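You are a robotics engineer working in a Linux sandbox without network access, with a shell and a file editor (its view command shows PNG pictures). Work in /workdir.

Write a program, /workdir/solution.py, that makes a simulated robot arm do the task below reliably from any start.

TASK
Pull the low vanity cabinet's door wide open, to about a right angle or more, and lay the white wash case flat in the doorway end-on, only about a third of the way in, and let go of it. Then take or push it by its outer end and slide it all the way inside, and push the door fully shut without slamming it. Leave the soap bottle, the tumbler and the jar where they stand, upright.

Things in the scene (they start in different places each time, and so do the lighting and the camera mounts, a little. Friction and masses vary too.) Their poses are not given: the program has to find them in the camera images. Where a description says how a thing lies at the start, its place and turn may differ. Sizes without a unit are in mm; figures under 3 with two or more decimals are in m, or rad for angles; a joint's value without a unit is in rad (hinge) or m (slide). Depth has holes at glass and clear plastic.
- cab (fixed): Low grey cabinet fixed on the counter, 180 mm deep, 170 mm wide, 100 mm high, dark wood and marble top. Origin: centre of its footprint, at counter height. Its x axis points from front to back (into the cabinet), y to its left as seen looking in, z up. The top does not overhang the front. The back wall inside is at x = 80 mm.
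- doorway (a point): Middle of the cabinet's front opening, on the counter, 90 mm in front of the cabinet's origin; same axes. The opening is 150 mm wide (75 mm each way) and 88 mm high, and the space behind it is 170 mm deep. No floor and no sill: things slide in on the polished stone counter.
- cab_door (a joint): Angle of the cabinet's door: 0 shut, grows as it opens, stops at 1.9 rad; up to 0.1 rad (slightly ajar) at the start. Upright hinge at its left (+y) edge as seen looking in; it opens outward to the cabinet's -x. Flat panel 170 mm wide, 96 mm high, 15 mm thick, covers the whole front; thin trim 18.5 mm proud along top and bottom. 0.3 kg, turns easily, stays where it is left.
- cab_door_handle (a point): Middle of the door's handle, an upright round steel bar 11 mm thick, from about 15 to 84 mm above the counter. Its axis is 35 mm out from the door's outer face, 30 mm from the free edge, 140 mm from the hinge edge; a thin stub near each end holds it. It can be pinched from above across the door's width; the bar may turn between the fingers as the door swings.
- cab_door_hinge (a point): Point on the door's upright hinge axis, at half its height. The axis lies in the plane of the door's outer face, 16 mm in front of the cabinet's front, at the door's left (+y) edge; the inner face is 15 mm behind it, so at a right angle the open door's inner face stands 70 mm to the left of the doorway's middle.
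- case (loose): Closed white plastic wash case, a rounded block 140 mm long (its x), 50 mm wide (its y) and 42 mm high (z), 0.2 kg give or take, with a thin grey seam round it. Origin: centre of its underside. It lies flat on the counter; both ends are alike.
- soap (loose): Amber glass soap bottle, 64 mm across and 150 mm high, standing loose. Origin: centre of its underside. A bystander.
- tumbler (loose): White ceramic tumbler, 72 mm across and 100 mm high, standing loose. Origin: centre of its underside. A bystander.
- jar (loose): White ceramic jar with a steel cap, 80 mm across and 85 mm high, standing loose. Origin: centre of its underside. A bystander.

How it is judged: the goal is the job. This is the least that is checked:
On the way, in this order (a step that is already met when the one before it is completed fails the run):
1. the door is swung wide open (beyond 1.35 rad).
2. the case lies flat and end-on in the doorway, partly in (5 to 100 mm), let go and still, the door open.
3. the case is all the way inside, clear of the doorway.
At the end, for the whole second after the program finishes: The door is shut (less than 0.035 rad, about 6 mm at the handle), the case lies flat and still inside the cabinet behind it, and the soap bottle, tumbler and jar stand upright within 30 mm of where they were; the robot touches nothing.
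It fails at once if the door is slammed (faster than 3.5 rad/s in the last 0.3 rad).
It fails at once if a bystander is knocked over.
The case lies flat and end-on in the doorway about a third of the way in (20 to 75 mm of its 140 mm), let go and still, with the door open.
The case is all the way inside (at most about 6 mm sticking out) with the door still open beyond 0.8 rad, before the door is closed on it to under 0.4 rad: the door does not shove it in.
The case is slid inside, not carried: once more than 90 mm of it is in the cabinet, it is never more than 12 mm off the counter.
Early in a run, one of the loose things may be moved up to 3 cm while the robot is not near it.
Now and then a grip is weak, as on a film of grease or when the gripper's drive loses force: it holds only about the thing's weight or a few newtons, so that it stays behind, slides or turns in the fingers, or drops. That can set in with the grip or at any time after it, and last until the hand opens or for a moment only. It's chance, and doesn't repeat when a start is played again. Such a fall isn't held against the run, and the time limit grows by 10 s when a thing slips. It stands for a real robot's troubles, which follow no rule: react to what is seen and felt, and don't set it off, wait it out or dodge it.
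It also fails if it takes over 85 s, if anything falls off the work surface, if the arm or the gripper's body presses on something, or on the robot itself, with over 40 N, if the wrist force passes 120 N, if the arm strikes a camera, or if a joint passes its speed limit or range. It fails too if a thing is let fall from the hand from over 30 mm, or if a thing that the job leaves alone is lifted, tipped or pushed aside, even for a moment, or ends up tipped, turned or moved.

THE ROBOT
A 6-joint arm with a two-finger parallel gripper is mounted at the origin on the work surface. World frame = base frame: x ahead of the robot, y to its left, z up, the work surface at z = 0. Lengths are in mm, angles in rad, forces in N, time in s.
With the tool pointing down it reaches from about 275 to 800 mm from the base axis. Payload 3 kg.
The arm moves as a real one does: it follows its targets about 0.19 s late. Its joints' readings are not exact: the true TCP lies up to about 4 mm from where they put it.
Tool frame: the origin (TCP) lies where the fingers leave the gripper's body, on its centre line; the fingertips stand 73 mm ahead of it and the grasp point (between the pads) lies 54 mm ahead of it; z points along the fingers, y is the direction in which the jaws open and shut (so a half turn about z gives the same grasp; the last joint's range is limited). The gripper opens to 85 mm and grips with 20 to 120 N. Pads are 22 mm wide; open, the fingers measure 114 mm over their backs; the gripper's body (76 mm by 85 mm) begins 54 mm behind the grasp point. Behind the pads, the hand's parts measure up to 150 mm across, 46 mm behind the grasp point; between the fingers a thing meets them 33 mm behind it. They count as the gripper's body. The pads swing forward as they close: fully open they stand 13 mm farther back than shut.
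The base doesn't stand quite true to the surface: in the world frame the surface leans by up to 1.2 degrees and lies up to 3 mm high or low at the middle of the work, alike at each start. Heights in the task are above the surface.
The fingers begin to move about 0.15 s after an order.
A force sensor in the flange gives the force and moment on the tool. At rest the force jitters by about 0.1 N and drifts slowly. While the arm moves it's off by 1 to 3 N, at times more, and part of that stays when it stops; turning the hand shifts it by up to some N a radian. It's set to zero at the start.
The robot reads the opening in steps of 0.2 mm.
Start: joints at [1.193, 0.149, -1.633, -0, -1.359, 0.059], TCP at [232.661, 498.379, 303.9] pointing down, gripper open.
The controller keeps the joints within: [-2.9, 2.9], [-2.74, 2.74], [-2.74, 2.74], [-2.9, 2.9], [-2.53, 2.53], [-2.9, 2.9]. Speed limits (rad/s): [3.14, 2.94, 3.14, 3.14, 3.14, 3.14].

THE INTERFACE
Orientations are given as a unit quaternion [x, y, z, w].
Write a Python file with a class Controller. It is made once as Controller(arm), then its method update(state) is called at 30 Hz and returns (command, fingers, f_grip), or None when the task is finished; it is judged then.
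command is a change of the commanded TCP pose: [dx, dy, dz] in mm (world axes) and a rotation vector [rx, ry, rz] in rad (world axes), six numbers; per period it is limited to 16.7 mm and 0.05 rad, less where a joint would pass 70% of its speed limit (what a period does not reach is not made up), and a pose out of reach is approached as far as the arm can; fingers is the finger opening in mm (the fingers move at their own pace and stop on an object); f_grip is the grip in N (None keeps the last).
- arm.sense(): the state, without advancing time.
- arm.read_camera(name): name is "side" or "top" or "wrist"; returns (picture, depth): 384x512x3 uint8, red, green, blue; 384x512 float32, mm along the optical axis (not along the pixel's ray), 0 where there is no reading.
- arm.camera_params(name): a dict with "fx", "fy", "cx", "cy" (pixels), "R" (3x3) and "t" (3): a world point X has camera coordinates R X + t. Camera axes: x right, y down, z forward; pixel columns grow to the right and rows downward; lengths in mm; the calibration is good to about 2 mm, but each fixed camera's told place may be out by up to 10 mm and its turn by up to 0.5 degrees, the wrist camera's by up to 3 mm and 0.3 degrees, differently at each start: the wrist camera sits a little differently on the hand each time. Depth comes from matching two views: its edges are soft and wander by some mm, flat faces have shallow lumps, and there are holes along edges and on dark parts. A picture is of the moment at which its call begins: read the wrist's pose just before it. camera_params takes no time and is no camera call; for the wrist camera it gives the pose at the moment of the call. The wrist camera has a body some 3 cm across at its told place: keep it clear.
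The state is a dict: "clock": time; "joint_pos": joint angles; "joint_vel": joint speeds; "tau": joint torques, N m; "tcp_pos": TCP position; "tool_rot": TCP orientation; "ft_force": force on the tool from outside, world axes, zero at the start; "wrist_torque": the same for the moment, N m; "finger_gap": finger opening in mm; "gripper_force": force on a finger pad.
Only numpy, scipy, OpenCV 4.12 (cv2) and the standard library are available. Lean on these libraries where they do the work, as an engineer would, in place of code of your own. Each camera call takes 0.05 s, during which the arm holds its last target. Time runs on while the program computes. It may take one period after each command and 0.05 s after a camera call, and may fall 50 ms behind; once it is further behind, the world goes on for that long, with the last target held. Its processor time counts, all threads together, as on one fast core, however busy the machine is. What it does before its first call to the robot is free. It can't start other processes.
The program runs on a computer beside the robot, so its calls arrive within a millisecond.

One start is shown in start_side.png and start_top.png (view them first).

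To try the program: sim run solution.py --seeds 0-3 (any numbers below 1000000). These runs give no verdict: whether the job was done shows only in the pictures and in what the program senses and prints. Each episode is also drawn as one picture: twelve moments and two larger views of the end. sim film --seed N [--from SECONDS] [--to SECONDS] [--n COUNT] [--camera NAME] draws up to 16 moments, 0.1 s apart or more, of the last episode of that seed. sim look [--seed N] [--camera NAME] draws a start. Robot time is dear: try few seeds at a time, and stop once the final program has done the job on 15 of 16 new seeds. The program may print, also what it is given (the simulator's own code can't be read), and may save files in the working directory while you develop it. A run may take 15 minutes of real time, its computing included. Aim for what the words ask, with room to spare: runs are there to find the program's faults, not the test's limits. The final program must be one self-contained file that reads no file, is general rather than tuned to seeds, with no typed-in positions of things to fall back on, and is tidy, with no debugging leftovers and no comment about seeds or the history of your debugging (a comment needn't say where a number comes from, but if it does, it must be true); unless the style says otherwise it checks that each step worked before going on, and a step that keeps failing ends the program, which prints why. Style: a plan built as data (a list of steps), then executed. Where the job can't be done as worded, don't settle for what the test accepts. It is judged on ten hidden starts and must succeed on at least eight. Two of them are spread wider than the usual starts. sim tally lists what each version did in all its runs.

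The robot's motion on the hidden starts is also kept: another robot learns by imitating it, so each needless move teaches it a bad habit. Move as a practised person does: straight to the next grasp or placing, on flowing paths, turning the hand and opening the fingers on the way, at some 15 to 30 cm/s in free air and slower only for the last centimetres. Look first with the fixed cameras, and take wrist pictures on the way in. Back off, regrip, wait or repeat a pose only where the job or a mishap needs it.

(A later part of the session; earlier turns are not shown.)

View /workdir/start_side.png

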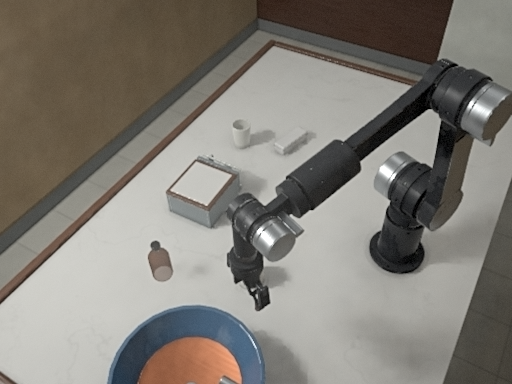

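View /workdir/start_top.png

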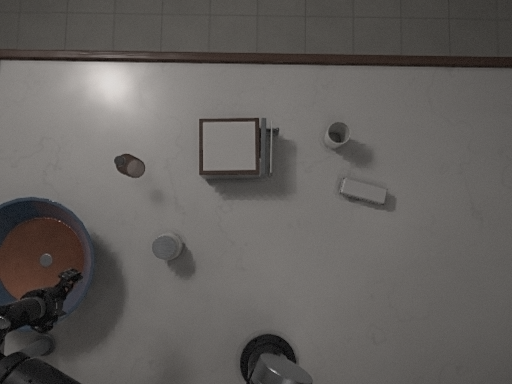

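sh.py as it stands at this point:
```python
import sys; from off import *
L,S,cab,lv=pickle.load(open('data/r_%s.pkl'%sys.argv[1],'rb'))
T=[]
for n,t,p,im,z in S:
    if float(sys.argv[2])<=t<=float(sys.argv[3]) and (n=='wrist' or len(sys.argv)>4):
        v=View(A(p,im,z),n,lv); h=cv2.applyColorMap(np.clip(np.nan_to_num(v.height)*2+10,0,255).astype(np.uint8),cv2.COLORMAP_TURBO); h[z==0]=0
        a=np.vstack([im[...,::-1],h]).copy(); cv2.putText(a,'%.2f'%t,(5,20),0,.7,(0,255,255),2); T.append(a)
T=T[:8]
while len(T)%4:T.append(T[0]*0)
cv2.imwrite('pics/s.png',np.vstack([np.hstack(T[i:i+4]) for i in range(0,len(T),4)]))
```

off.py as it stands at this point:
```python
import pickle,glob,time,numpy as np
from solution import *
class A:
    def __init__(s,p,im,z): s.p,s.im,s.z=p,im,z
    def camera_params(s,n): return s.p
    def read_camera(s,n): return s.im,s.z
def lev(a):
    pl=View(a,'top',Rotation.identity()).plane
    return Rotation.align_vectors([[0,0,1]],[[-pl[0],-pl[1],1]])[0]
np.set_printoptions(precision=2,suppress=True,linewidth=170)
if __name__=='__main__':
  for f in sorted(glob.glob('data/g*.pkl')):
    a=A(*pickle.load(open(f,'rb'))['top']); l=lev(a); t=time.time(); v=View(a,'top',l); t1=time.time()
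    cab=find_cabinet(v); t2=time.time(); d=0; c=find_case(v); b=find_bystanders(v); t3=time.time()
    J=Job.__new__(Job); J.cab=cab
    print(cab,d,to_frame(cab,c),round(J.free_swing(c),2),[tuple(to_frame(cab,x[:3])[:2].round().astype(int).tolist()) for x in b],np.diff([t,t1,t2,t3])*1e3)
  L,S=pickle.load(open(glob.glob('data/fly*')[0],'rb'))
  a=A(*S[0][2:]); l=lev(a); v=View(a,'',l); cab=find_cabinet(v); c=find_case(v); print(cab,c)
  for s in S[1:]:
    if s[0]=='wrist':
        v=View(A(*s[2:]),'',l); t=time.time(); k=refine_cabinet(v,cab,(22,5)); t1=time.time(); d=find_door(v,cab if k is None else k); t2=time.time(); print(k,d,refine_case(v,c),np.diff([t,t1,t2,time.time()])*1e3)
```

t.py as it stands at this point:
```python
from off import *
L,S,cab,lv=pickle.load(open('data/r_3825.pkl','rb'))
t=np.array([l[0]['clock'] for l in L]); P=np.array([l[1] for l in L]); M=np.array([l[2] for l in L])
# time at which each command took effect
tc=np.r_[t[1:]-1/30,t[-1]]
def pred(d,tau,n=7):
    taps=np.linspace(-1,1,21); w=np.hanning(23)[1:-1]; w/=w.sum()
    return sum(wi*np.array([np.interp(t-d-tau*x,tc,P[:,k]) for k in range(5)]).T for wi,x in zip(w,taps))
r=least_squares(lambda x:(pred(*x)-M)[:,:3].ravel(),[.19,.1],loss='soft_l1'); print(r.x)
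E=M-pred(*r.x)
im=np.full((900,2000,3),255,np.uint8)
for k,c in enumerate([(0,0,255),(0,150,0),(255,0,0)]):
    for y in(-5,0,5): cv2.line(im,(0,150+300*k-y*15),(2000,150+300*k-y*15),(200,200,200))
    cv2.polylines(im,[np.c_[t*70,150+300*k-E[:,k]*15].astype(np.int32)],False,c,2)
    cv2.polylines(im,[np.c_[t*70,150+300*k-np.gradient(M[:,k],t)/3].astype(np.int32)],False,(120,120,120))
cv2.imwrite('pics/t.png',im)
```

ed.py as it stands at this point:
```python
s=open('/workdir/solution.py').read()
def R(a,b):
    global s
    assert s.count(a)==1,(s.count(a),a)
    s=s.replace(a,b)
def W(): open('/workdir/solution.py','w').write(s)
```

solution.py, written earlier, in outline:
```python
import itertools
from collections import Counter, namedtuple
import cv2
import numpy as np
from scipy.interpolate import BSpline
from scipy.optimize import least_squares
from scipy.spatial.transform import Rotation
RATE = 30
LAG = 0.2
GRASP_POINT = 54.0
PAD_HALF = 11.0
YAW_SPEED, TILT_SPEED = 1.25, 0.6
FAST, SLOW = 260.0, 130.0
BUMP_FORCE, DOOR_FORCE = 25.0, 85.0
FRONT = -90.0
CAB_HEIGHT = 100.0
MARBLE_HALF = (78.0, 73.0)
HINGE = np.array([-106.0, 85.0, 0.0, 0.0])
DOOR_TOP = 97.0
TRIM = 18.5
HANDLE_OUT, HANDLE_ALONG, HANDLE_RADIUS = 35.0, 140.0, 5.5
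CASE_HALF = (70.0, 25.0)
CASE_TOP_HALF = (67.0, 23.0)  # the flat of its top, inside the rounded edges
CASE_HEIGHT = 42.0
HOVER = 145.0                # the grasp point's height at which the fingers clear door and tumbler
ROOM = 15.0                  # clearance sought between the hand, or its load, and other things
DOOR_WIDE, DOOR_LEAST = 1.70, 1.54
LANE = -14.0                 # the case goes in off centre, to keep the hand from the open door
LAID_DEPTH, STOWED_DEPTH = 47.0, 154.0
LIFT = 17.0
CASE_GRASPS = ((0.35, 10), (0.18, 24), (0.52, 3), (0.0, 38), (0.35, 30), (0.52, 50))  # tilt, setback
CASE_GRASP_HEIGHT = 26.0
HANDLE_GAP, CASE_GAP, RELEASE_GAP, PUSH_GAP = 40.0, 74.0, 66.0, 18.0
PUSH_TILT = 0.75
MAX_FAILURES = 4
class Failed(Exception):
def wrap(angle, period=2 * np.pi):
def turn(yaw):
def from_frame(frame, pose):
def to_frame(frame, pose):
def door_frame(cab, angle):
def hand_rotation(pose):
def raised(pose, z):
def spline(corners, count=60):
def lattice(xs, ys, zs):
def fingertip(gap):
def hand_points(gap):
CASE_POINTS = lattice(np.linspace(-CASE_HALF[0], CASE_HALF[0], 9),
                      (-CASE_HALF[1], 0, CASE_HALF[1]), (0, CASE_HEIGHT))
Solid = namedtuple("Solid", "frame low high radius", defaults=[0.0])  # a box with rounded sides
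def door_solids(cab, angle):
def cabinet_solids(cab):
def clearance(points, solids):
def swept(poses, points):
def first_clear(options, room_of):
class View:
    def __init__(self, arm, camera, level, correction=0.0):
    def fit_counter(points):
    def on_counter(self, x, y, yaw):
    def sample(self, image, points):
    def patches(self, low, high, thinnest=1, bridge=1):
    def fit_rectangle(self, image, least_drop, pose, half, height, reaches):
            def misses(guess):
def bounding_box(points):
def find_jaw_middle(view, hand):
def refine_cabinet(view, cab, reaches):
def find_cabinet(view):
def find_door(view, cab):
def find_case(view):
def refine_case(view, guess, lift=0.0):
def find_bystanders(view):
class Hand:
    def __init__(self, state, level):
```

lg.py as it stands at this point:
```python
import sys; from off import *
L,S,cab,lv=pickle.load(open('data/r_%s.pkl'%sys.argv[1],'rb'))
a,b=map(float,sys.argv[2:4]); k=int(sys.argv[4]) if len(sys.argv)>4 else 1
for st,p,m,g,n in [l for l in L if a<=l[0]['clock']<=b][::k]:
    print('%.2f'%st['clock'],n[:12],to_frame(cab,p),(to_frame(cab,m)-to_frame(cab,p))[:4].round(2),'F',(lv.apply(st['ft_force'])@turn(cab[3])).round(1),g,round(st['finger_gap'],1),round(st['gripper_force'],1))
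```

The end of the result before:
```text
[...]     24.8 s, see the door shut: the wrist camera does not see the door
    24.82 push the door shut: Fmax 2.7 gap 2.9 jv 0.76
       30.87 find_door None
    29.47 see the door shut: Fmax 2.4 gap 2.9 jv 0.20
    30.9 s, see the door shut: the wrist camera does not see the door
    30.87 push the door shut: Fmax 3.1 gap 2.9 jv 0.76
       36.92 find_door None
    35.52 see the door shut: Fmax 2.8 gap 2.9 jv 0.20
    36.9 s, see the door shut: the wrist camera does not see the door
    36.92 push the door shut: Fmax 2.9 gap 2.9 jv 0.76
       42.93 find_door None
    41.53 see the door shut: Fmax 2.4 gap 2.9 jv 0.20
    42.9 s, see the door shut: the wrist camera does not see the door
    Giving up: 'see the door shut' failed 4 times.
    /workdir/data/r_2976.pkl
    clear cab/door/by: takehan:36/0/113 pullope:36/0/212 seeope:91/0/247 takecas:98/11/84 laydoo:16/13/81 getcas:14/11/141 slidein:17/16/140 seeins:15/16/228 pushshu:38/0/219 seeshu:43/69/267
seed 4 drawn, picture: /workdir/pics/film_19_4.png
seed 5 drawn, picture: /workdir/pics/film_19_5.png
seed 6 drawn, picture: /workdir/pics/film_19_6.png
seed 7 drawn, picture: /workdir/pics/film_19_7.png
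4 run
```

```bash
cd /workdir; python3 sh.py 3369 7 25; cp pics/s.png pics/s1.png; python3 sh.py 1067 7 25; python3 lg.py 3369 5.8 7.2 3;  python3 lg.py 3369 22 23.3 2; python3 lg.py 1067 11 14.8 4
```

View /workdir/pics/s1.png

View /workdir/pics/s.png

```text
5.80 pull the doo [-230.62   33.97   80.91   -0.95    0.  ] [ 13.96 -29.38  -2.19   0.22] F [-6.9 -6.7 15.9] 0.0 9.9 26.7
5.90 pull the doo [-235.22   47.66   81.06   -1.05    0.  ] [ 11.   -30.49  -2.3    0.22] F [-7.2 -6.8 14.6] 0.0 9.9 26.5
6.00 pull the doo [-238.4    61.75   81.18   -1.15    0.  ] [  7.93 -31.27  -2.41   0.22] F [-8.  -7.1 12.8] 0.0 9.9 26.4
6.10 pull the doo [-240.2    76.09   81.29   -1.25    0.  ] [  4.85 -31.71  -2.49   0.22] F [-8.  -5.5 11.7] 0.0 9.9 26.3
6.20 pull the doo [-240.56   90.53   81.39   -1.35    0.  ] [  1.77 -31.84  -2.57   0.22] F [-8.8 -5.3 10.8] 0.0 9.9 26.2
6.30 pull the doo [-239.4   104.93   81.47   -1.45    0.  ] [ -1.35 -31.64  -2.63   0.22] F [-8.1 -4.2  9.7] 0.0 9.9 26.1
6.40 pull the doo [-237.    118.36   81.54   -1.54    0.  ] [ -4.23 -30.36  -2.69   0.21] F [-7.3 -4.6  8.5] 0.0 9.9 26.0
6.50 pull the doo [-234.15  128.98   81.6    -1.62    0.  ] [ -6.06 -26.42  -2.73   0.19] F [-7.  -6.2  7.7] 0.0 9.9 25.9
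6.60 pull the doo [-231.82  135.82   81.63   -1.67    0.  ] [ -6.14 -19.78  -2.74   0.15] F [-4.  -5.1  5.5] 0.0 9.9 25.7
6.70 pull the doo [-230.49  139.     81.66   -1.69    0.  ] [ -4.87 -12.09  -2.75   0.1 ] F [10.9 -9.1  4.8] 0.0 9.9 25.6
6.80 pull the doo [-229.76  139.57   81.66   -1.69    0.  ] [-3.5  -5.66 -2.73  0.05] F [ 22.  -14.1   0.4] 0.0 9.9 25.7
6.90 pull the doo [-229.59  139.5    81.66   -1.69    0.  ] [-2.37 -1.81 -2.72  0.02] F [ 27.6 -16.6  -2.1] 0.0 9.9 25.8
7.00 pull the doo [-229.59  139.5    81.66   -1.69    0.  ] [-1.74 -0.38 -2.72  0.01] F [ 23.5 -15.7  -1.2] 30.0 9.9 25.6
7.10 pull the doo [-229.59  139.5    81.66   -1.69    0.  ] [-1.69  0.13 -2.73  0.  ] F [ 11.7 -10.3  -1.3] 30.0 11.4 6.6
7.20 see the door [-229.59  139.5    81.83   -1.69    0.  ] [-1.76  0.98 -3.39 -0.  ] F [-1.8 -3.8 -0.2] 40.0 25.7 0.0
22.02 push the doo [-177.17  -39.89   81.85    0.01    0.  ] [-28.58  23.06  -0.93  -0.  ] F [-2.3  1.3  0.5] 3.0 2.9 0.2
22.08 push the doo [-169.19  -44.75   81.85    0.01    0.  ] [-28.41  19.62  -0.97  -0.  ] F [-1.1  0.9 -0.6] 3.0 2.9 0.2
22.15 push the doo [-162.4   -48.38   81.85    0.01    0.  ] [-26.62  16.08  -0.94  -0.  ] F [-0.8  0.8  0.3] 3.0 2.9 0.2
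22.22 push the doo [-157.11  -50.95   81.85    0.01    0.  ] [-23.22  12.71  -0.72  -0.  ] F [-0.9  0.   0.1] 3.0 2.9 0.2
22.28 push the doo [-153.37  -52.53   81.85    0.01    0.  ] [-18.8    9.29  -0.44   0.  ] F [-0.2  0.9  0.3] 3.0 2.9 0.2
22.35 push the doo [-151.14  -53.48   81.85    0.01    0.  ] [-13.92   6.33  -0.18   0.  ] F [-1.   0.8  0.8] 3.0 2.9 0.2
22.42 push the doo [-149.9   -53.95   81.85    0.01    0.  ] [-9.45  4.04  0.02  0.  ] F [-1.   0.7  0.6] 3.0 2.9 0.1
22.48 push the doo [-149.1   -54.14   81.85    0.01    0.  ] [-6.09  2.39  0.19  0.  ] F [-1.1  1.5  0.2] 3.0 2.9 0.1
22.55 push the doo [-148.52  -54.23   81.85    0.01    0.  ] [-3.95  1.32  0.32  0.  ] F [-1.7  1.4 -0.4] 3.0 2.9 0.1
22.62 push the doo [-147.93  -54.32   81.85    0.01    0.  ] [-2.87  0.74  0.43  0.  ] F [-1.1  1.6  0. ] 3.0 2.9 0.1
22.68 push the doo [-147.35  -54.41   81.85    0.01    0.  ] [-2.45  0.47  0.52  0.  ] F [-0.9  1.2 -0.1] 3.0 2.9 0.1
22.75 push the doo [-146.76  -54.5    81.85    0.01    0.  ] [-2.35  0.35  0.58  0.  ] F [-1.1  0.7 -0.4] 3.0 2.9 0.1
22.82 push the doo [-146.18  -54.59   81.85    0.01    0.  ] [-2.34  0.28  0.62  0.  ] F [-1.1  1.  -0.4] 3.0 2.9 0.1
22.88 push the doo [-145.59  -54.68   81.85    0.01    0.  ] [-2.61  0.33  0.62  0.  ] F [-6.4  1.2 -0.6] 3.0 2.9 2.7
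22.95 see the door [-148.08  -54.5    82.26    0.01   -0.  ] [-0.03  0.13  0.21 -0.  ] F [-8.8  1.6 -0.1] 3.0 2.9 3.9
23.02 see the door [-151.28  -54.59   82.33    0.     -0.  ] [ 3.23  0.22  0.13 -0.  ] F [-10.6   1.6  -0.3] 3.0 2.9 4.7
23.08 see the door [-155.25  -54.89   82.16    0.01   -0.  ] [ 7.2   0.53  0.33 -0.  ] F [-10.7   1.3  -1.2] 3.0 2.9 4.7
23.15 see the door [-159.22  -55.19   81.99    0.01   -0.  ] [11.17  0.83  0.58 -0.  ] F [-10.7   1.8  -3.1] 3.0 2.9 4.6
23.22 see the door [-161.67  -55.38   82.3     0.01   -0.  ] [13.33  0.96  0.27  0.  ] F [-3.9  2.2 -2.1] 3.0 2.9 1.4
23.28 see the door [-162.35  -55.43   83.85    0.01    0.  ] [12.38  0.38 -1.16  0.01] F [0.1 1.9 0.2] 3.0 2.9 0.0
11.00 take the cas [-550.41   24.9    22.53    0.08    0.35] [-0.38  0.33  1.12  0.  ] F [0.3 3.4 2.2] 0.0 74.1 0.0
11.13 take the cas [-550.41   24.9    22.53    0.08    0.35] [-0.53  0.16  1.    0.  ] F [0.2 3.6 2.1] 0.0 63.6 0.0
11.27 take the cas [-550.41   24.9    22.53    0.08    0.35] [-0.67  0.02  1.24  0.  ] F [ 0.6  4.8 14.2] 0.0 49.4 54.6
11.40 lay the case [-549.53   24.8    24.4     0.08    0.35] [-1.54  0.12 -0.64  0.  ] F [-0.2  4.8 19.7] 0.0 49.4 55.4
11.53 lay the case [-541.96   23.99   29.06    0.08    0.35] [-9.12  0.93 -5.3   0.01] F [-0.1  4.6 19.5] 0.0 49.4 55.4
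11.67 lay the case [-524.51   22.11   33.19    0.08    0.35] [-25.15   4.5   -9.35   0.01] F [-2.1  0.4 15. ] 0.0 49.4 55.2
11.80 lay the case [-500.77   19.56   36.2     0.07    0.35] [-39.25   9.99 -11.87   0.01] F [-1.1  3.2  1. ] 0.0 49.4 53.3
11.93 lay the case [-475.86   16.88   38.09    0.07    0.35] [-43.28  10.44 -10.57   0.01] F [-0.5  2.3  0.9] 0.0 49.4 53.3
12.07 lay the case [-450.92   14.19   39.39    0.06    0.35] [-44.57   9.97  -8.63   0.01] F [-0.   4.   0.5] 0.0 49.4 52.9
12.20 lay the case [-425.96   11.51   40.28    0.05    0.35] [-44.86   9.71  -7.55   0.01] F [0.4 3.  1.1] 0.0 49.4 52.9
12.33 lay the case [-400.99    8.82   40.86    0.05    0.35] [-45.02   9.5   -6.83   0.01] F [0.  2.1 0.7] 0.0 49.4 37.0
12.47 lay the case [-376.02    6.14   41.24    0.04    0.35] [-45.15   9.29  -6.3    0.01] F [0.8 2.3 0.4] 0.0 49.4 35.6
12.60 lay the case [-351.04    3.46   41.51    0.04    0.35] [-45.15   8.95  -5.83   0.01] F [-1.4  2.5 -0.1] 0.0 49.4 34.4
12.73 lay the case [-326.06    0.81   41.76    0.03    0.35] [-43.27   6.89  -3.46   0.01] F [0.  4.2 0.2] 0.0 49.4 33.7
12.87 lay the case [-301.08   -1.81   42.      0.02    0.35] [-41.43   4.98  -1.13   0.01] F [1.4 4.7 0.5] 0.0 49.4 33.0
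13.00 lay the case [-276.09   -4.38   42.24    0.02    0.35] [-40.33   4.16  -0.22   0.01] F [-0.1  3.6  0.1] 0.0 49.4 32.7
13.13 lay the case [-251.1    -6.89   42.47    0.01    0.35] [-39.89   3.84   0.06   0.01] F [1.3 1.1 0.5] 0.0 49.4 36.6
13.27 lay the case [-226.1    -9.32   42.69    0.01    0.35] [-39.79   3.63   0.19   0.01] F [-0.1  3.4 -0.6] 0.0 49.4 36.8
13.40 lay the case [-201.08  -11.58   42.9     0.      0.35] [-39.79   3.39   0.26   0.01] F [ 0.2  2.6 -0.8] 0.0 49.4 36.8
13.53 lay the case [-176.03  -13.41   43.07   -0.      0.35] [-39.84   2.85   0.34   0.01] F [ 0.7  2.9 -0.4] 0.0 49.4 36.8
13.67 lay the case [-152.01  -13.67   41.95   -0.      0.35] [-38.84   1.05   1.66   0.01] F [0.1 2.2 0.2] 0.0 49.4 36.8
13.85 lay the case [-134.2   -13.73   38.88   -0.      0.35] [-25.12  -0.01   4.23   0.  ] F [0.3 1.6 0.6] 0.0 49.4 36.8
13.98 lay the case [-125.28  -13.76   34.94   -0.      0.35] [-18.31  -0.26   6.36   0.  ] F [1.5 2.8 0.7] 0.0 49.4 36.8
14.12 lay the case [-123.28  -13.77   29.97   -0.      0.35] [-7.59 -0.42  8.66  0.  ] F [0.9 2.9 1.6] 0.0 49.4 36.8
14.25 lay the case [-123.28  -13.77   26.67   -0.      0.35] [-1.78 -1.62 10.53  0.  ] F [0.5 2.7 1.1] 0.0 49.4 36.8
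14.38 lay the case [-123.28  -13.77   26.09   -0.      0.35] [-0.56 -1.79  6.98  0.  ] F [0.3 2.2 3.6] 0.0 49.4 37.2
14.52 lay the case [-123.28  -13.77   26.09   -0.      0.35] [-0.38 -1.23  3.15  0.  ] F [0.3 2.  6.6] 66.0 49.4 43.0
14.65 lay the case [-123.28  -13.77   26.09   -0.      0.35] [-0.31 -0.8   1.68  0.  ] F [0.7 3.3 2.4] 66.0 50.8 0.0
14.78 get behind t [-124.27  -13.77   26.12   -0.      0.35] [0.79 0.22 0.45 0.  ] F [0.6 2.8 2.3] 66.0 65.8 0.0
```

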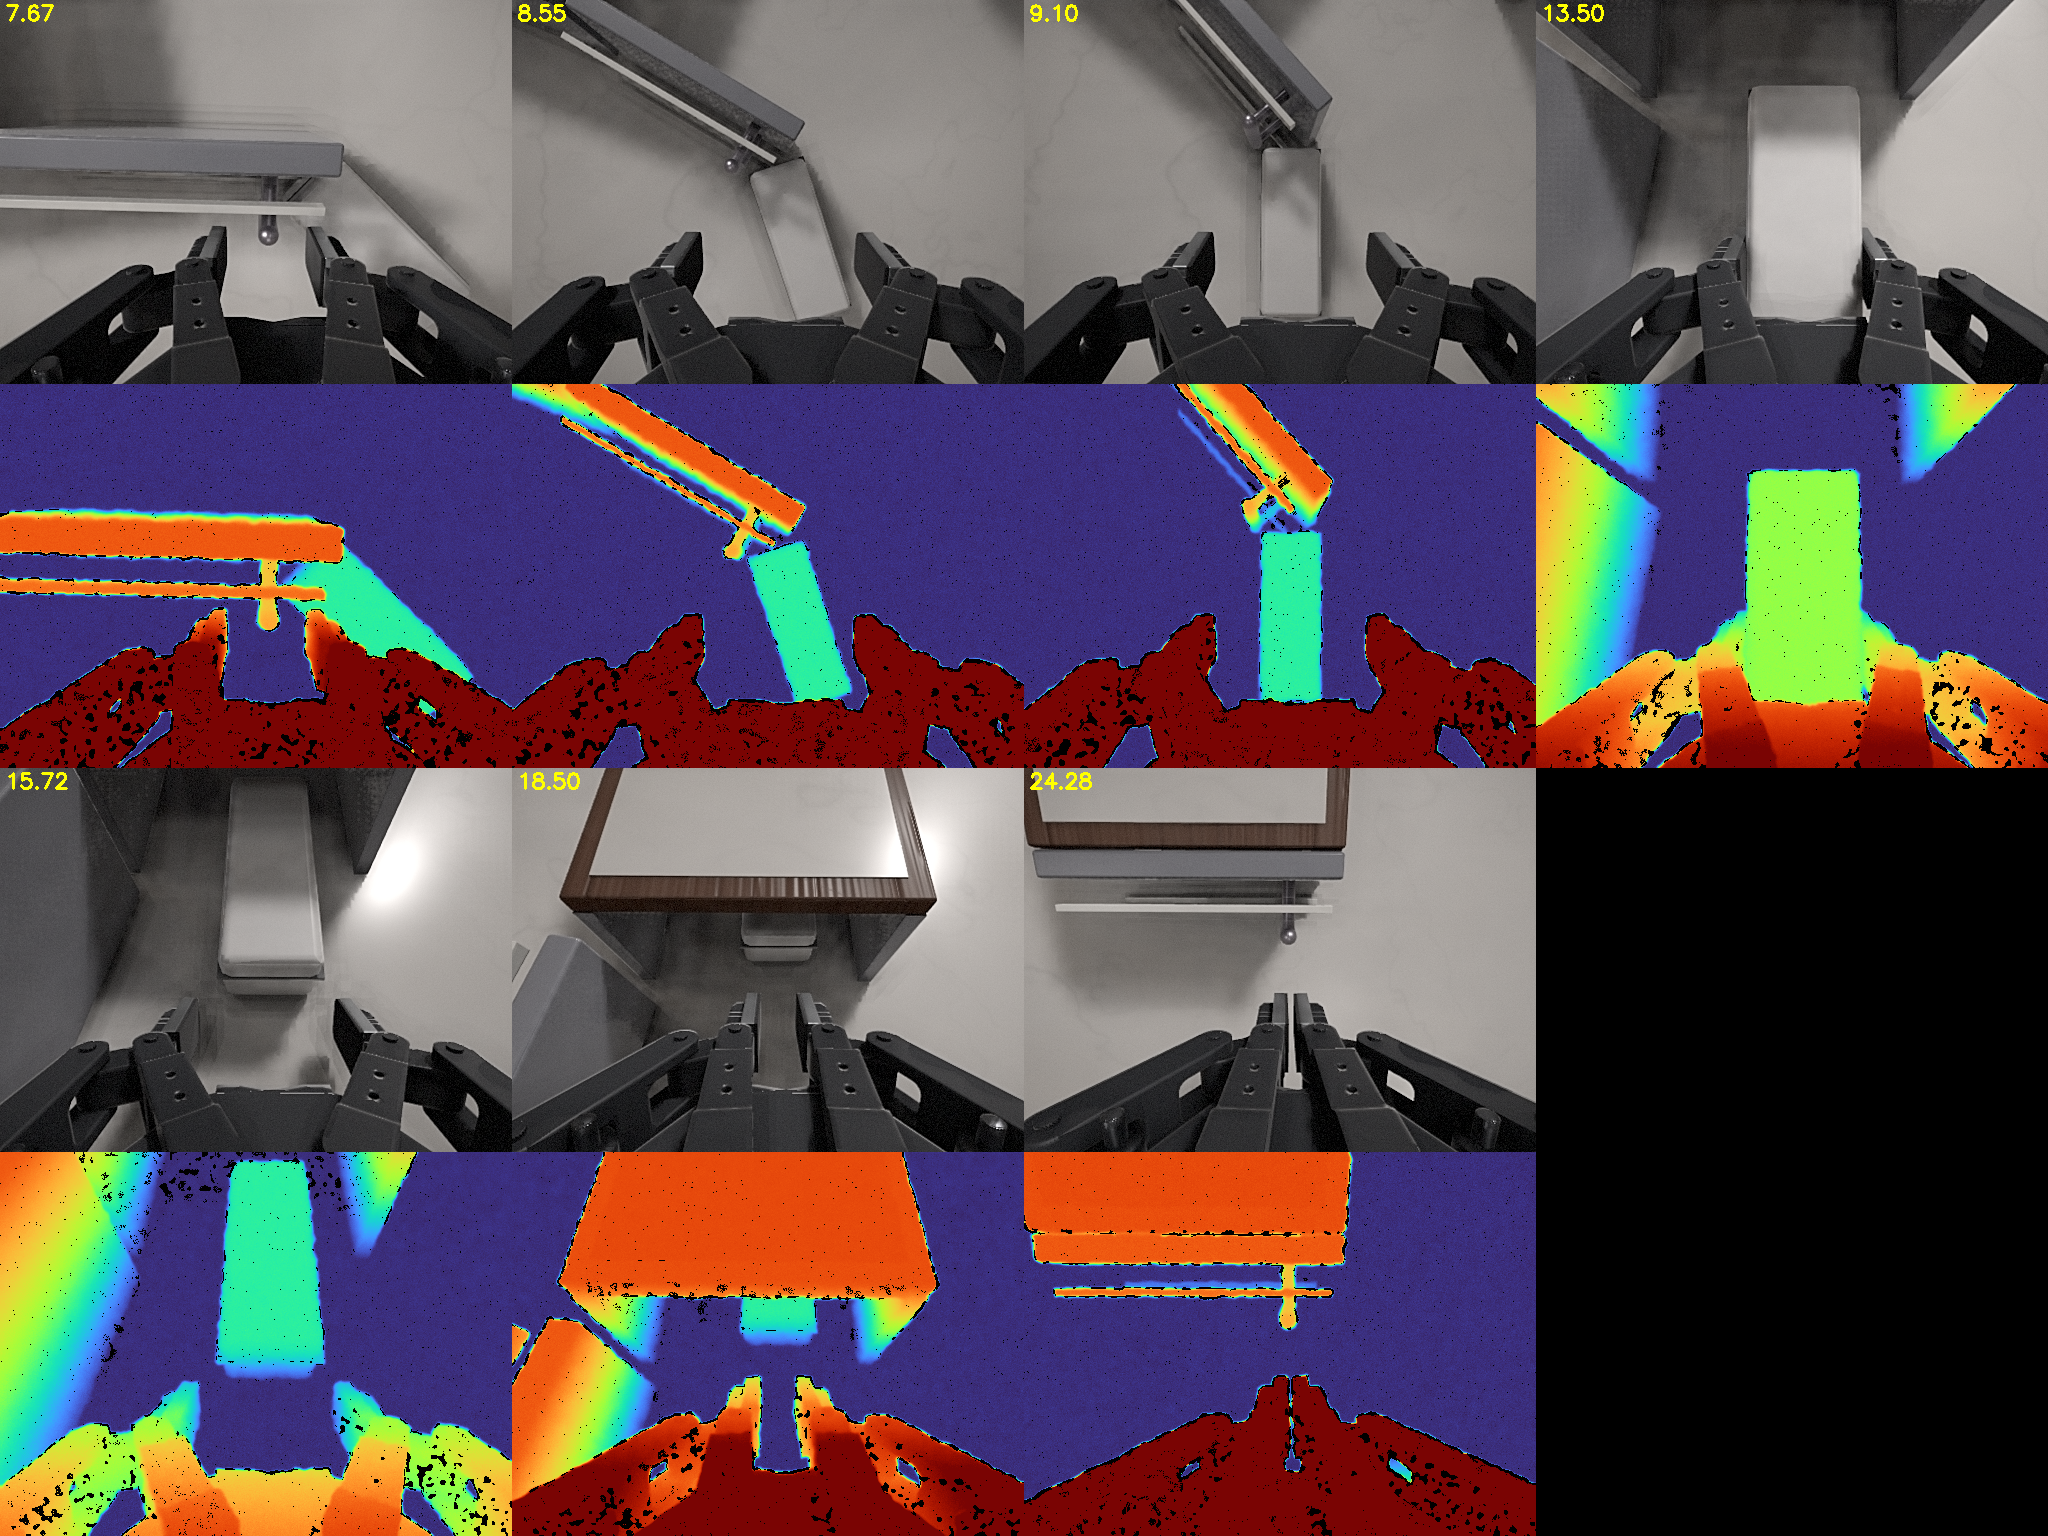

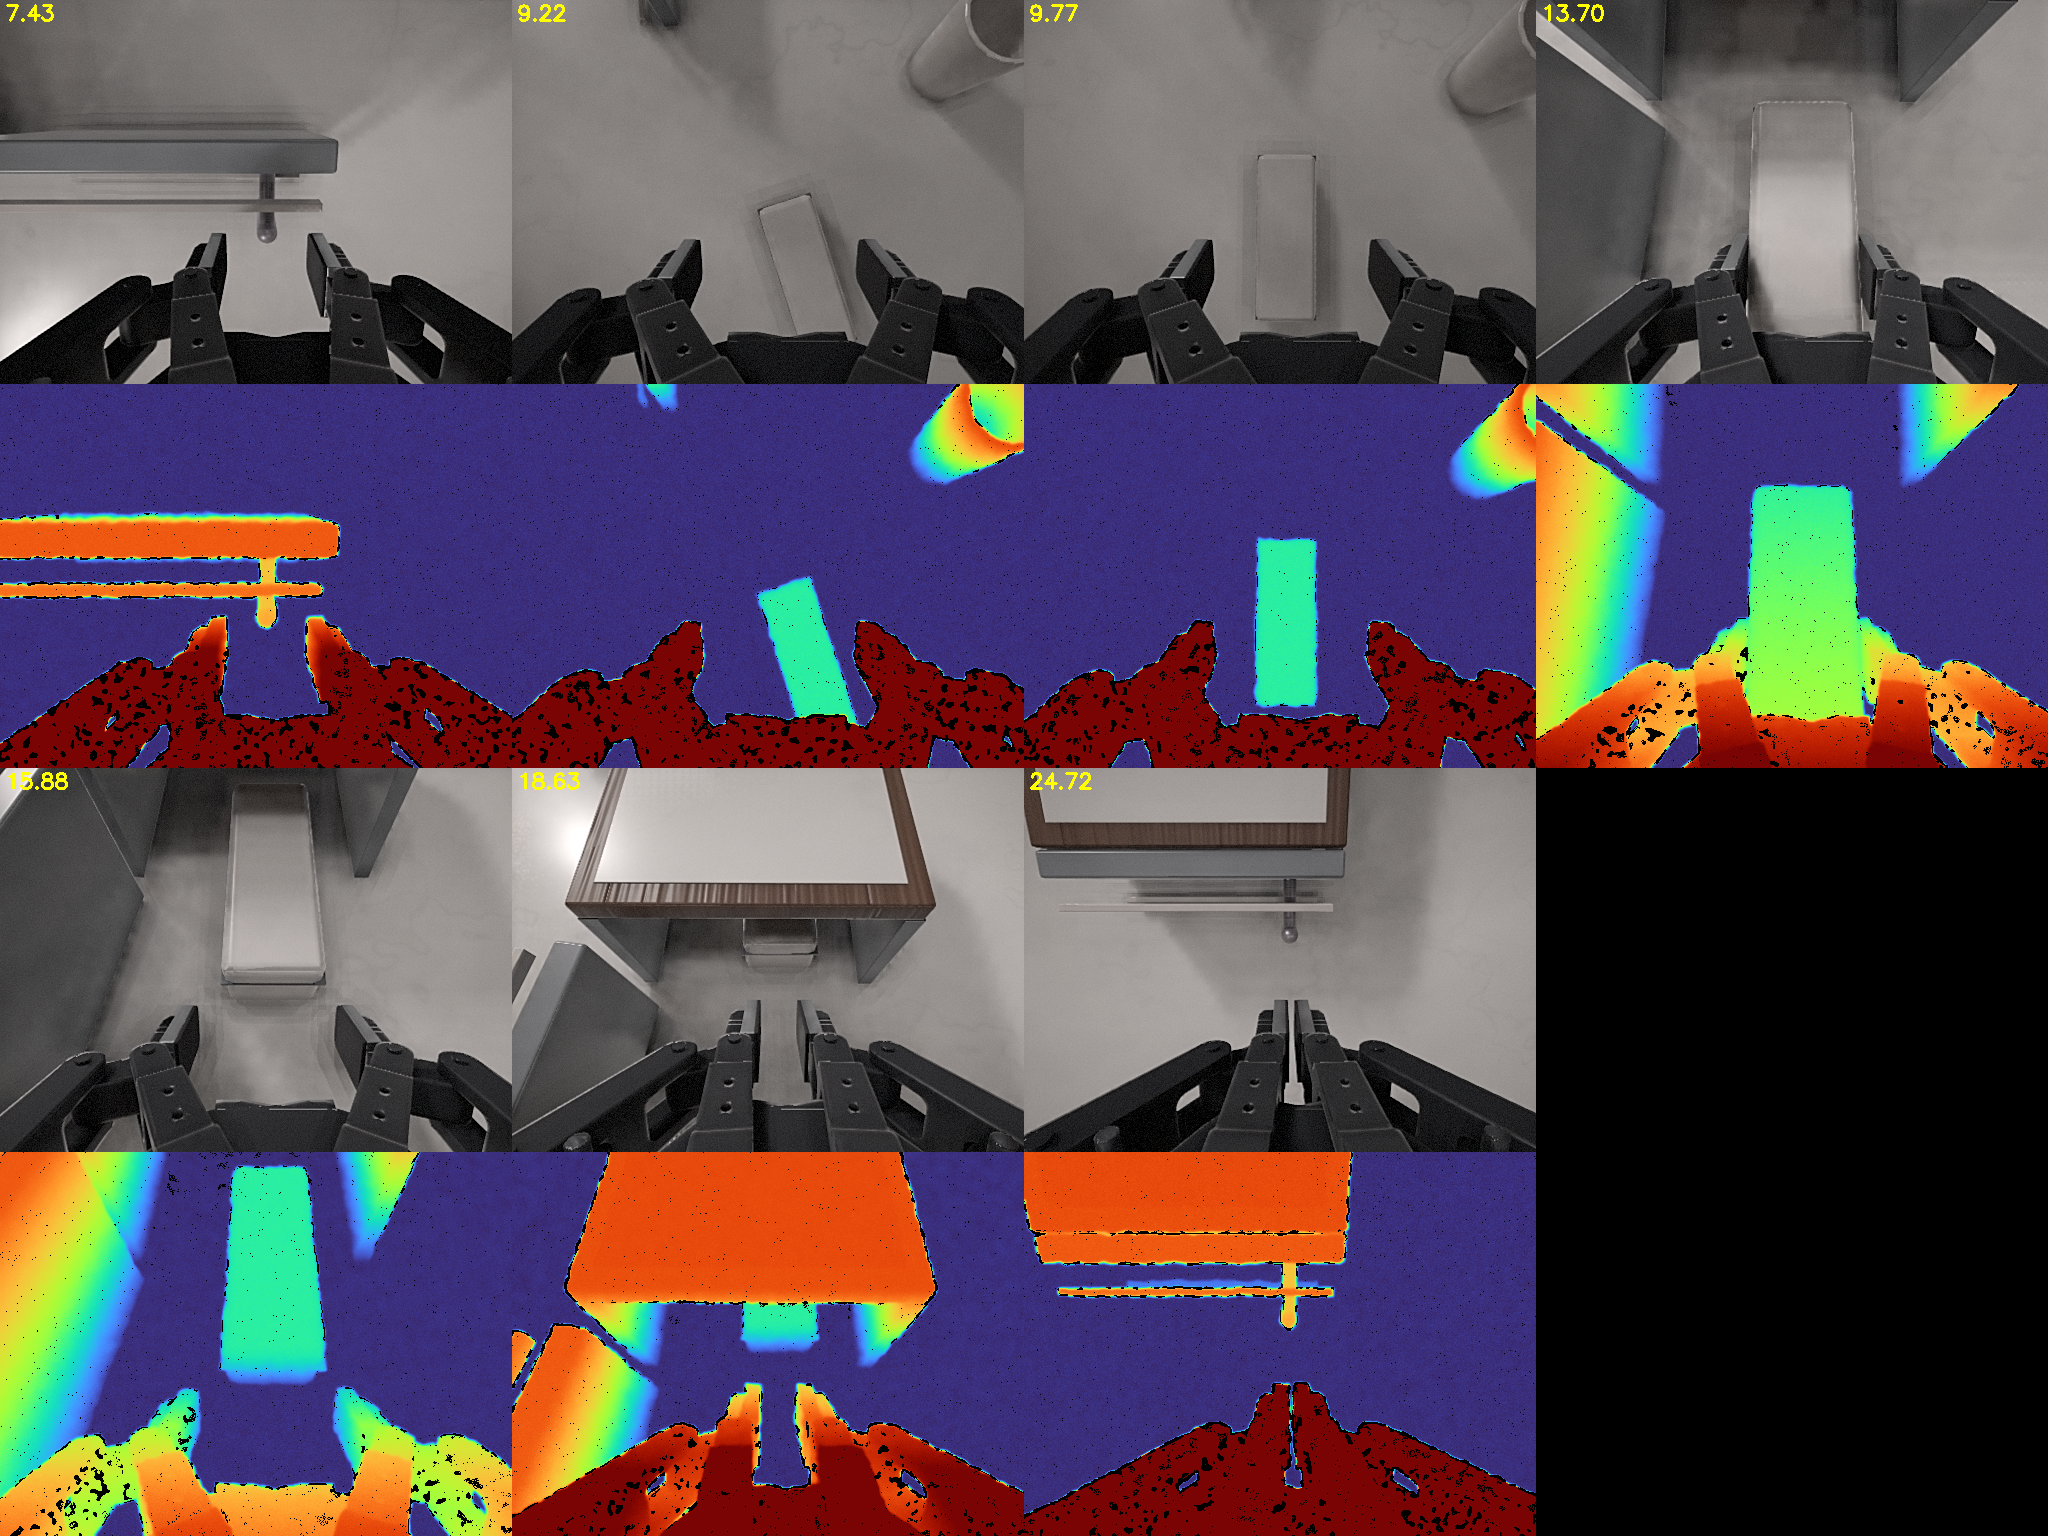

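```bash
cd /workdir; cat > t.py <<'E'
from off import *
import solution
src=open('solution.py').read()
for f in ('3369','2976','1067'):
    L,S,cab,lv=pickle.load(open('data/r_%s.pkl'%f,'rb'))
    s=[x for x in S if x[0]=='wrist']
    c0=refine_cabinet(View(A(*s[2][2:]),'',lv),cab,(22,5))
    v=View(A(*s[-1][2:]),'',lv); print(cab,c0,refine_cabinet(v,c0,(22,5)),find_door(v,c0),find_door(v,cab))
    angles = np.arange(-0.02, .1, 0.02); reach = np.arange(60, 166, 7)
    strips = [lattice(xs, -reach, [DOOR_TOP]) for xs in ((1.5, 4, 7.5, 11), (-4, -6.5, -9))]
    probes = np.array([from_frame(door_frame(cab, angle), np.vstack(strips)) for angle in angles])
    print(v.sample(v.height,probes)[1].reshape(7,-1).round(0)); print(v.plane)
    x=to_frame(cab,v.points[abs(v.height-97)<3]); print(np.histogram(x[:,0],range(-110,-84,2))[0])
E
python3 t.py
```

```text
[553.89  83.91   0.84   1.53] [556.15  94.64   0.7    1.53] [556.2   83.81   0.84   1.53] 0.002980372828248288 None
[[ 0. -1. -1. -0. -1. -1. -1.  1. -2. -0. -1.  2. 71. -0.  0.  0.]
 [-0.  0.  1. -0. -0. -0.  0.  1.  1. -0. -1.  8. 61. -1.  1.  2.]
 [47. 51. 42. 40. 42. 50. 41. 42. 59. 43. 49. 52. 78. 55. 53.  5.]
 [96. 96. 96. 95. 96. 93. 95. 94. 96. 97. 97. 96. 97. 96. 97. 96.]
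 [63. 41. 33. 42. 52. 55. 44. nan 35.  9. 33. 78. 83. 14. 83. 10.]
 [91. 91. 93. 92. 94. 94. 93. 93. 76. 93. 91. 93. 93. 94. 87. 92.]
 [ 6.  5.  9.  4. 15. 10.  6. 11.  4.  5.  5.  5. 64. 15.  1.  6.]]
[-0.    0.    2.56]
[   0    0    0    0    0    0    4  874 1233 1236 1242 1249]
[623.29 209.44  -2.36   1.5 ] [624.23 220.21  -2.29   1.51] None 0.0033850858789130937 None
[[-0.  0. -0.  1. -0. -0.  0. -0. -0. -0. -0. 54. 64. -0. -0.  1.]
 [ 1.  0.  1.  1. -1.  0.  3.  0.  0.  1. -0. 66. 38. -0.  1. -1.]
 [49. 64. 53. 55. 46. 56. 65. 49. 46. 58. 56. 70. 56. 60. 43. -0.]
 [97. 97. 97. 95. 97. 97. 97. 97. 95. 97. 98. 96. 96. 97. 96. 94.]
 [50. nan 56. 39. 41. 40. 40. 12. 76. 53. 55. 85. 80.  1. 91.  9.]
 [91. 92. 94. 93. 94. 93. 94. 93. 94. 93. 93. 93. 94. 94. 91. 49.]
 [ 7.  5.  7.  4.  5.  3.  8.  2.  1.  4.  4. 62. 76. 13. 22.  8.]]
[-0.01 -0.    4.04]
[   0    0    0    0    0    0    4  987 1230 1249 1251 1287]
[571.45 145.43   4.34   1.58] [574.15 145.23   4.43   1.57] [573.87 145.44   4.34   1.58] 0.002229088112608434 0.00532245683826131
[[98. 97. 97. 97. 98. 98. 97. 98. 97. 98. 97. 98. 98. 98. 97. 98.]
 [97. 98. 97. 98. 97. 97. 98. 98. 97. 98. 98. 98. 97. 98. 98. 99.]
 [98. 97. 97. 97. 97. 98. 98. 98. 98. 98. 98. 97. 98. 98. 98. 98.]
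 [98. 99. 97. 98. 98. 97. 98. 97. 96. 99. 98. 98. 98. 98. 98. 98.]
 [-0.  1. -1.  1. -0. -1. -1. -0.  0. -0. -0. 27. 77.  0. -0.  0.]
 [ 0. -0. -1. -1. -0.  0. -2. -1. -0. -0. -1.  1. 76.  1.  0. -1.]
 [ 0. -1.  0.  3.  0. -0.  2.  0. -0.  1.  0.  8. 76.  0. -0. -0.]]
[-0.01  0.    7.69]
[   0   38  938 1128 1174 1187 1187 1202  918  287 1143  934]
```

```bash
cd /workdir; python3 - <<'E'
from ed import *
R("np.log(picture[..., 1].astype(np.float32) + 8)","picture[..., 1].astype(np.float32)")
R("view.fit_rectangle(image, 0.2,","view.fit_rectangle(image, 15,")
R('''    hidden = cv2.dilate((view.height > top + 15).astype(np.uint8), np.ones((7, 7)))
    image = np.where(hidden, np.nan, np.clip(view.height, top - 9, top))
''','''    above = view.height - top
    if lift:
        terms = np.c_[points, np.ones(len(points))][::10]
        slope = np.linalg.lstsq(terms, heights[::10], rcond=None)[0]
        above = view.height - cv2.transform(view.points, np.array([[*slope[:2], 0, slope[2]]]))
    hidden = cv2.dilate((above > 15).astype(np.uint8), np.ones((7, 7)))
    image = np.where(hidden, np.nan, np.clip(above, -9, 0))
''')
R("which may be up to `lift` above the counter.","which may be up to `lift` above the counter and pitched.")
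R("LIFT = 17.0","LIFT = 18.0")
R("hand.pinch(50)","hand.pinch(45)")
R("corners = [start, start + [0, 0, lift, 0]]","corners = [start + [0, 0, LIFT, 0], start + [0, 0, lift, 0]]")
R('''            path = yield from self.carry_path(self.grasp, target, run_ins)
''','''            hand.start(hand.goal() + [0, 0, LIFT, 0, 0], 80, 0.25)
            path = yield from self.carry_path(self.grasp, target, run_ins)
            yield from hand.run(0.25, dropped, DOOR_FORCE)
            yield from hand.wait(0.1)
''')
R('''        yield from hand.move(self.door_push_pose(0, -5), 9, ramp=0.15,
                             watch=lambda: hand.force() @ inward < -6)
        hand.stop()
''','''        yield from hand.move(self.door_push_pose(0, -6), 9, ramp=0.15,
                             watch=lambda: hand.force() @ inward < -6)
        hand.stop()
        self.door = 0.0
''')
R('''        view = self.look("wrist")
        self.see_cabinet(view)
        if not self.see_door(view):
            raise Failed("the wrist camera does not see the door")
        if self.door > 0.025:''','''        view = self.look("wrist")
        self.see_cabinet(view)
        if not self.see_door(view):
            raise Failed("the wrist camera does not see the door")
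        if self.door > 0.022:''')
W()
E
cat > t.py <<'E'
from off import *
for f in sorted(glob.glob('data/r_*')):
    L,S,cab,lv=pickle.load(open(f,'rb'))
    s=[x for x in S if x[0]=='wrist']; V=[View(A(*x[2:]),'',lv) for x in s]
    c0=refine_cabinet(V[2],cab,(22,5)); print(f,c0)
    for i in(1,2,-1):
        r=[refine_cabinet(V[i],c0+[a,b,0,c],(22,5)) for a,b,c in((0,0,0),(16,16,.02),(-16,16,-.02),(16,-16,0),(-16,-16,.02))]
        print('  ',[None if x is None else ((x-c0)*[1,1,1,100])[[0,1,3]].round(1).tolist() for x in r],find_door(V[i],c0))
    print(to_frame(c0,refine_case(V[6],from_frame(c0,[-175,-14,0,0]),26)))
E
python3 t.py; python3 off.py | cut -c1-80
```

```text
data/r_1067.pkl [573.99 145.06   4.43   1.57]
   [[-0.1, -0.2, -0.2], [-0.1, -0.2, -0.2], [-0.1, -0.2, -0.2], [-0.1, -0.2, -0.2], [-0.1, -0.2, -0.2]] 0.08516613279590128
   [[0.0, -0.0, -0.1], [-0.0, -0.1, -0.1], [0.0, -0.0, -0.1], [0.0, 0.0, -0.1], [0.0, 0.0, -0.0]] 0.09151937503616354
   [[0.2, 0.1, -0.2], [0.2, 0.1, -0.2], [0.2, 0.1, -0.3], [0.2, 0.1, -0.2], [0.2, 0.1, -0.3]] 0.0012700856092259568
[-179.12  -13.1     8.43    0.01]
data/r_2976.pkl [624.21 219.81  -2.29   1.51]
   [[0.4, -0.6, 0.2], [0.4, -0.6, 0.2], [0.4, -0.6, 0.2], [0.4, -0.6, 0.2], [0.4, -0.6, 0.2]] 0.016599616652431898
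   [[-0.1, -0.0, 0.1], [-0.1, -0.0, 0.2], [-0.1, 0.0, 0.2], [-0.0, 0.0, 0.1], [-0.1, 0.0, 0.2]] 0.02398256184804345
   [None, None, None, None, None] -0.00011568720928688527
[-172.88  -12.6    11.7    -0.  ]
data/r_3369.pkl [556.2   94.39   0.7    1.53]
   [[-0.1, -0.5, -0.1], [-0.1, -0.5, -0.1], [-0.1, -0.5, -0.1], [-0.1, -0.5, -0.1], [-0.1, -0.5, -0.1]] -0.007781292658312044
   [[-0.0, 0.0, 0.0], [-0.0, -0.0, 0.0], [-0.0, -0.0, 0.0], [-0.0, -0.0, 0.1], [-0.0, -0.0, 0.0]] 0.0003422782692898429
   [None, None, None, None, None] 0.0024082180706014446
[-175.03  -14.17   14.88   -0.  ]
data/r_3825.pkl [573.99 188.11   2.12   1.44]
   [[-0.2, -0.5, -0.1], [-0.2, -0.4, -0.1], [-0.2, -0.4, -0.1], [-0.2, -0.4, -0.1], [-0.2, -0.4, -0.1]] 0.04602735245576888
   [[0.0, -0.0, -0.0], [0.0, -0.0, -0.0], [0.0, 0.0, -0.0], [-0.0, 0.0, 0.0], [0.0, 0.0, -0.0]] 0.05532109498244365
   [[0.1, 0.1, -0.1], None, [0.2, 0.1, -0.2], [0.2, 0.1, -0.1], [0.1, 0.1, -0.0]] 0.002344646154178554
[-173.11  -11.4    10.84    0.  ]
[654.34 246.96   2.82   1.44] 0 [-572.95   55.03    0.02   -0.61] 1.7 [(-515, -1
[598.62 134.01   4.02   1.83] 0 [-416.38  222.66    0.02   -0.75] 1.7 [(-430, -3
[673.8  193.67  11.46   1.4 ] 0 [-402.43   85.59    0.03    0.38] 1.7 [(-391, -1
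[641.21 117.9    4.95   1.66] 0 [-370.7   195.89    0.16   -0.2 ] 1.7 [(-349, -5
[555.35  91.44  -1.29   1.52] 0 [-328.08  160.31    0.04   -0.92] 1.62 [(-322, -
[569.58 187.25   1.45   1.43] 0 [-375.84   43.16    0.07    0.47] 1.7 [(-378, -2
[625.47 219.    -6.97   1.51] 0 [-509.6    57.79    0.07    0.35] 1.7 [(-517, -1
[569.8  141.94   6.73   1.57] 0 [-537.4    48.3     0.21    0.06] 1.7 [(-386, -1
[595.15 250.25   4.82   1.75] 0 [-579.47  246.72    0.16   -0.99] 1.7 [(-512, 27
[643.93 233.74   0.22   1.75] 0 [-484.34  123.91    0.06   -0.77] 1.7 [(-445, -2
[482.12 277.12  -4.11   1.42] 0 [-577.87  -82.3     0.15    0.81] 1.7 [(-568, -2
[601.91 194.2    6.68   1.46] 0 [-564.48  135.      0.03   -0.33] 1.7 [(-429, -1
[569.58 187.25   1.45   1.43] [ 473.65 -178.69    1.52    1.9 ]
[574.   188.09   2.42   1.44] 0.04482324402068435 None [5.9  5.68 0.85]
[574.03 188.32   2.18   1.44] 0.05702026242135073 None [7.11 5.4  0.84]
[574.14 188.53   1.92   1.44] 0.05675295670617106 None [6.87 6.92 0.88]
[574.05 190.16   3.13   1.44] 0.08483680599384252 None [5.96 5.39 0.94]
[574.03 186.86   1.65   1.44] 0.07137243772568315 None [ 8.33  6.34 14.57]
None None [ 503.08 -180.91    2.64    1.92] [1.59 2.48 8.02]
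```

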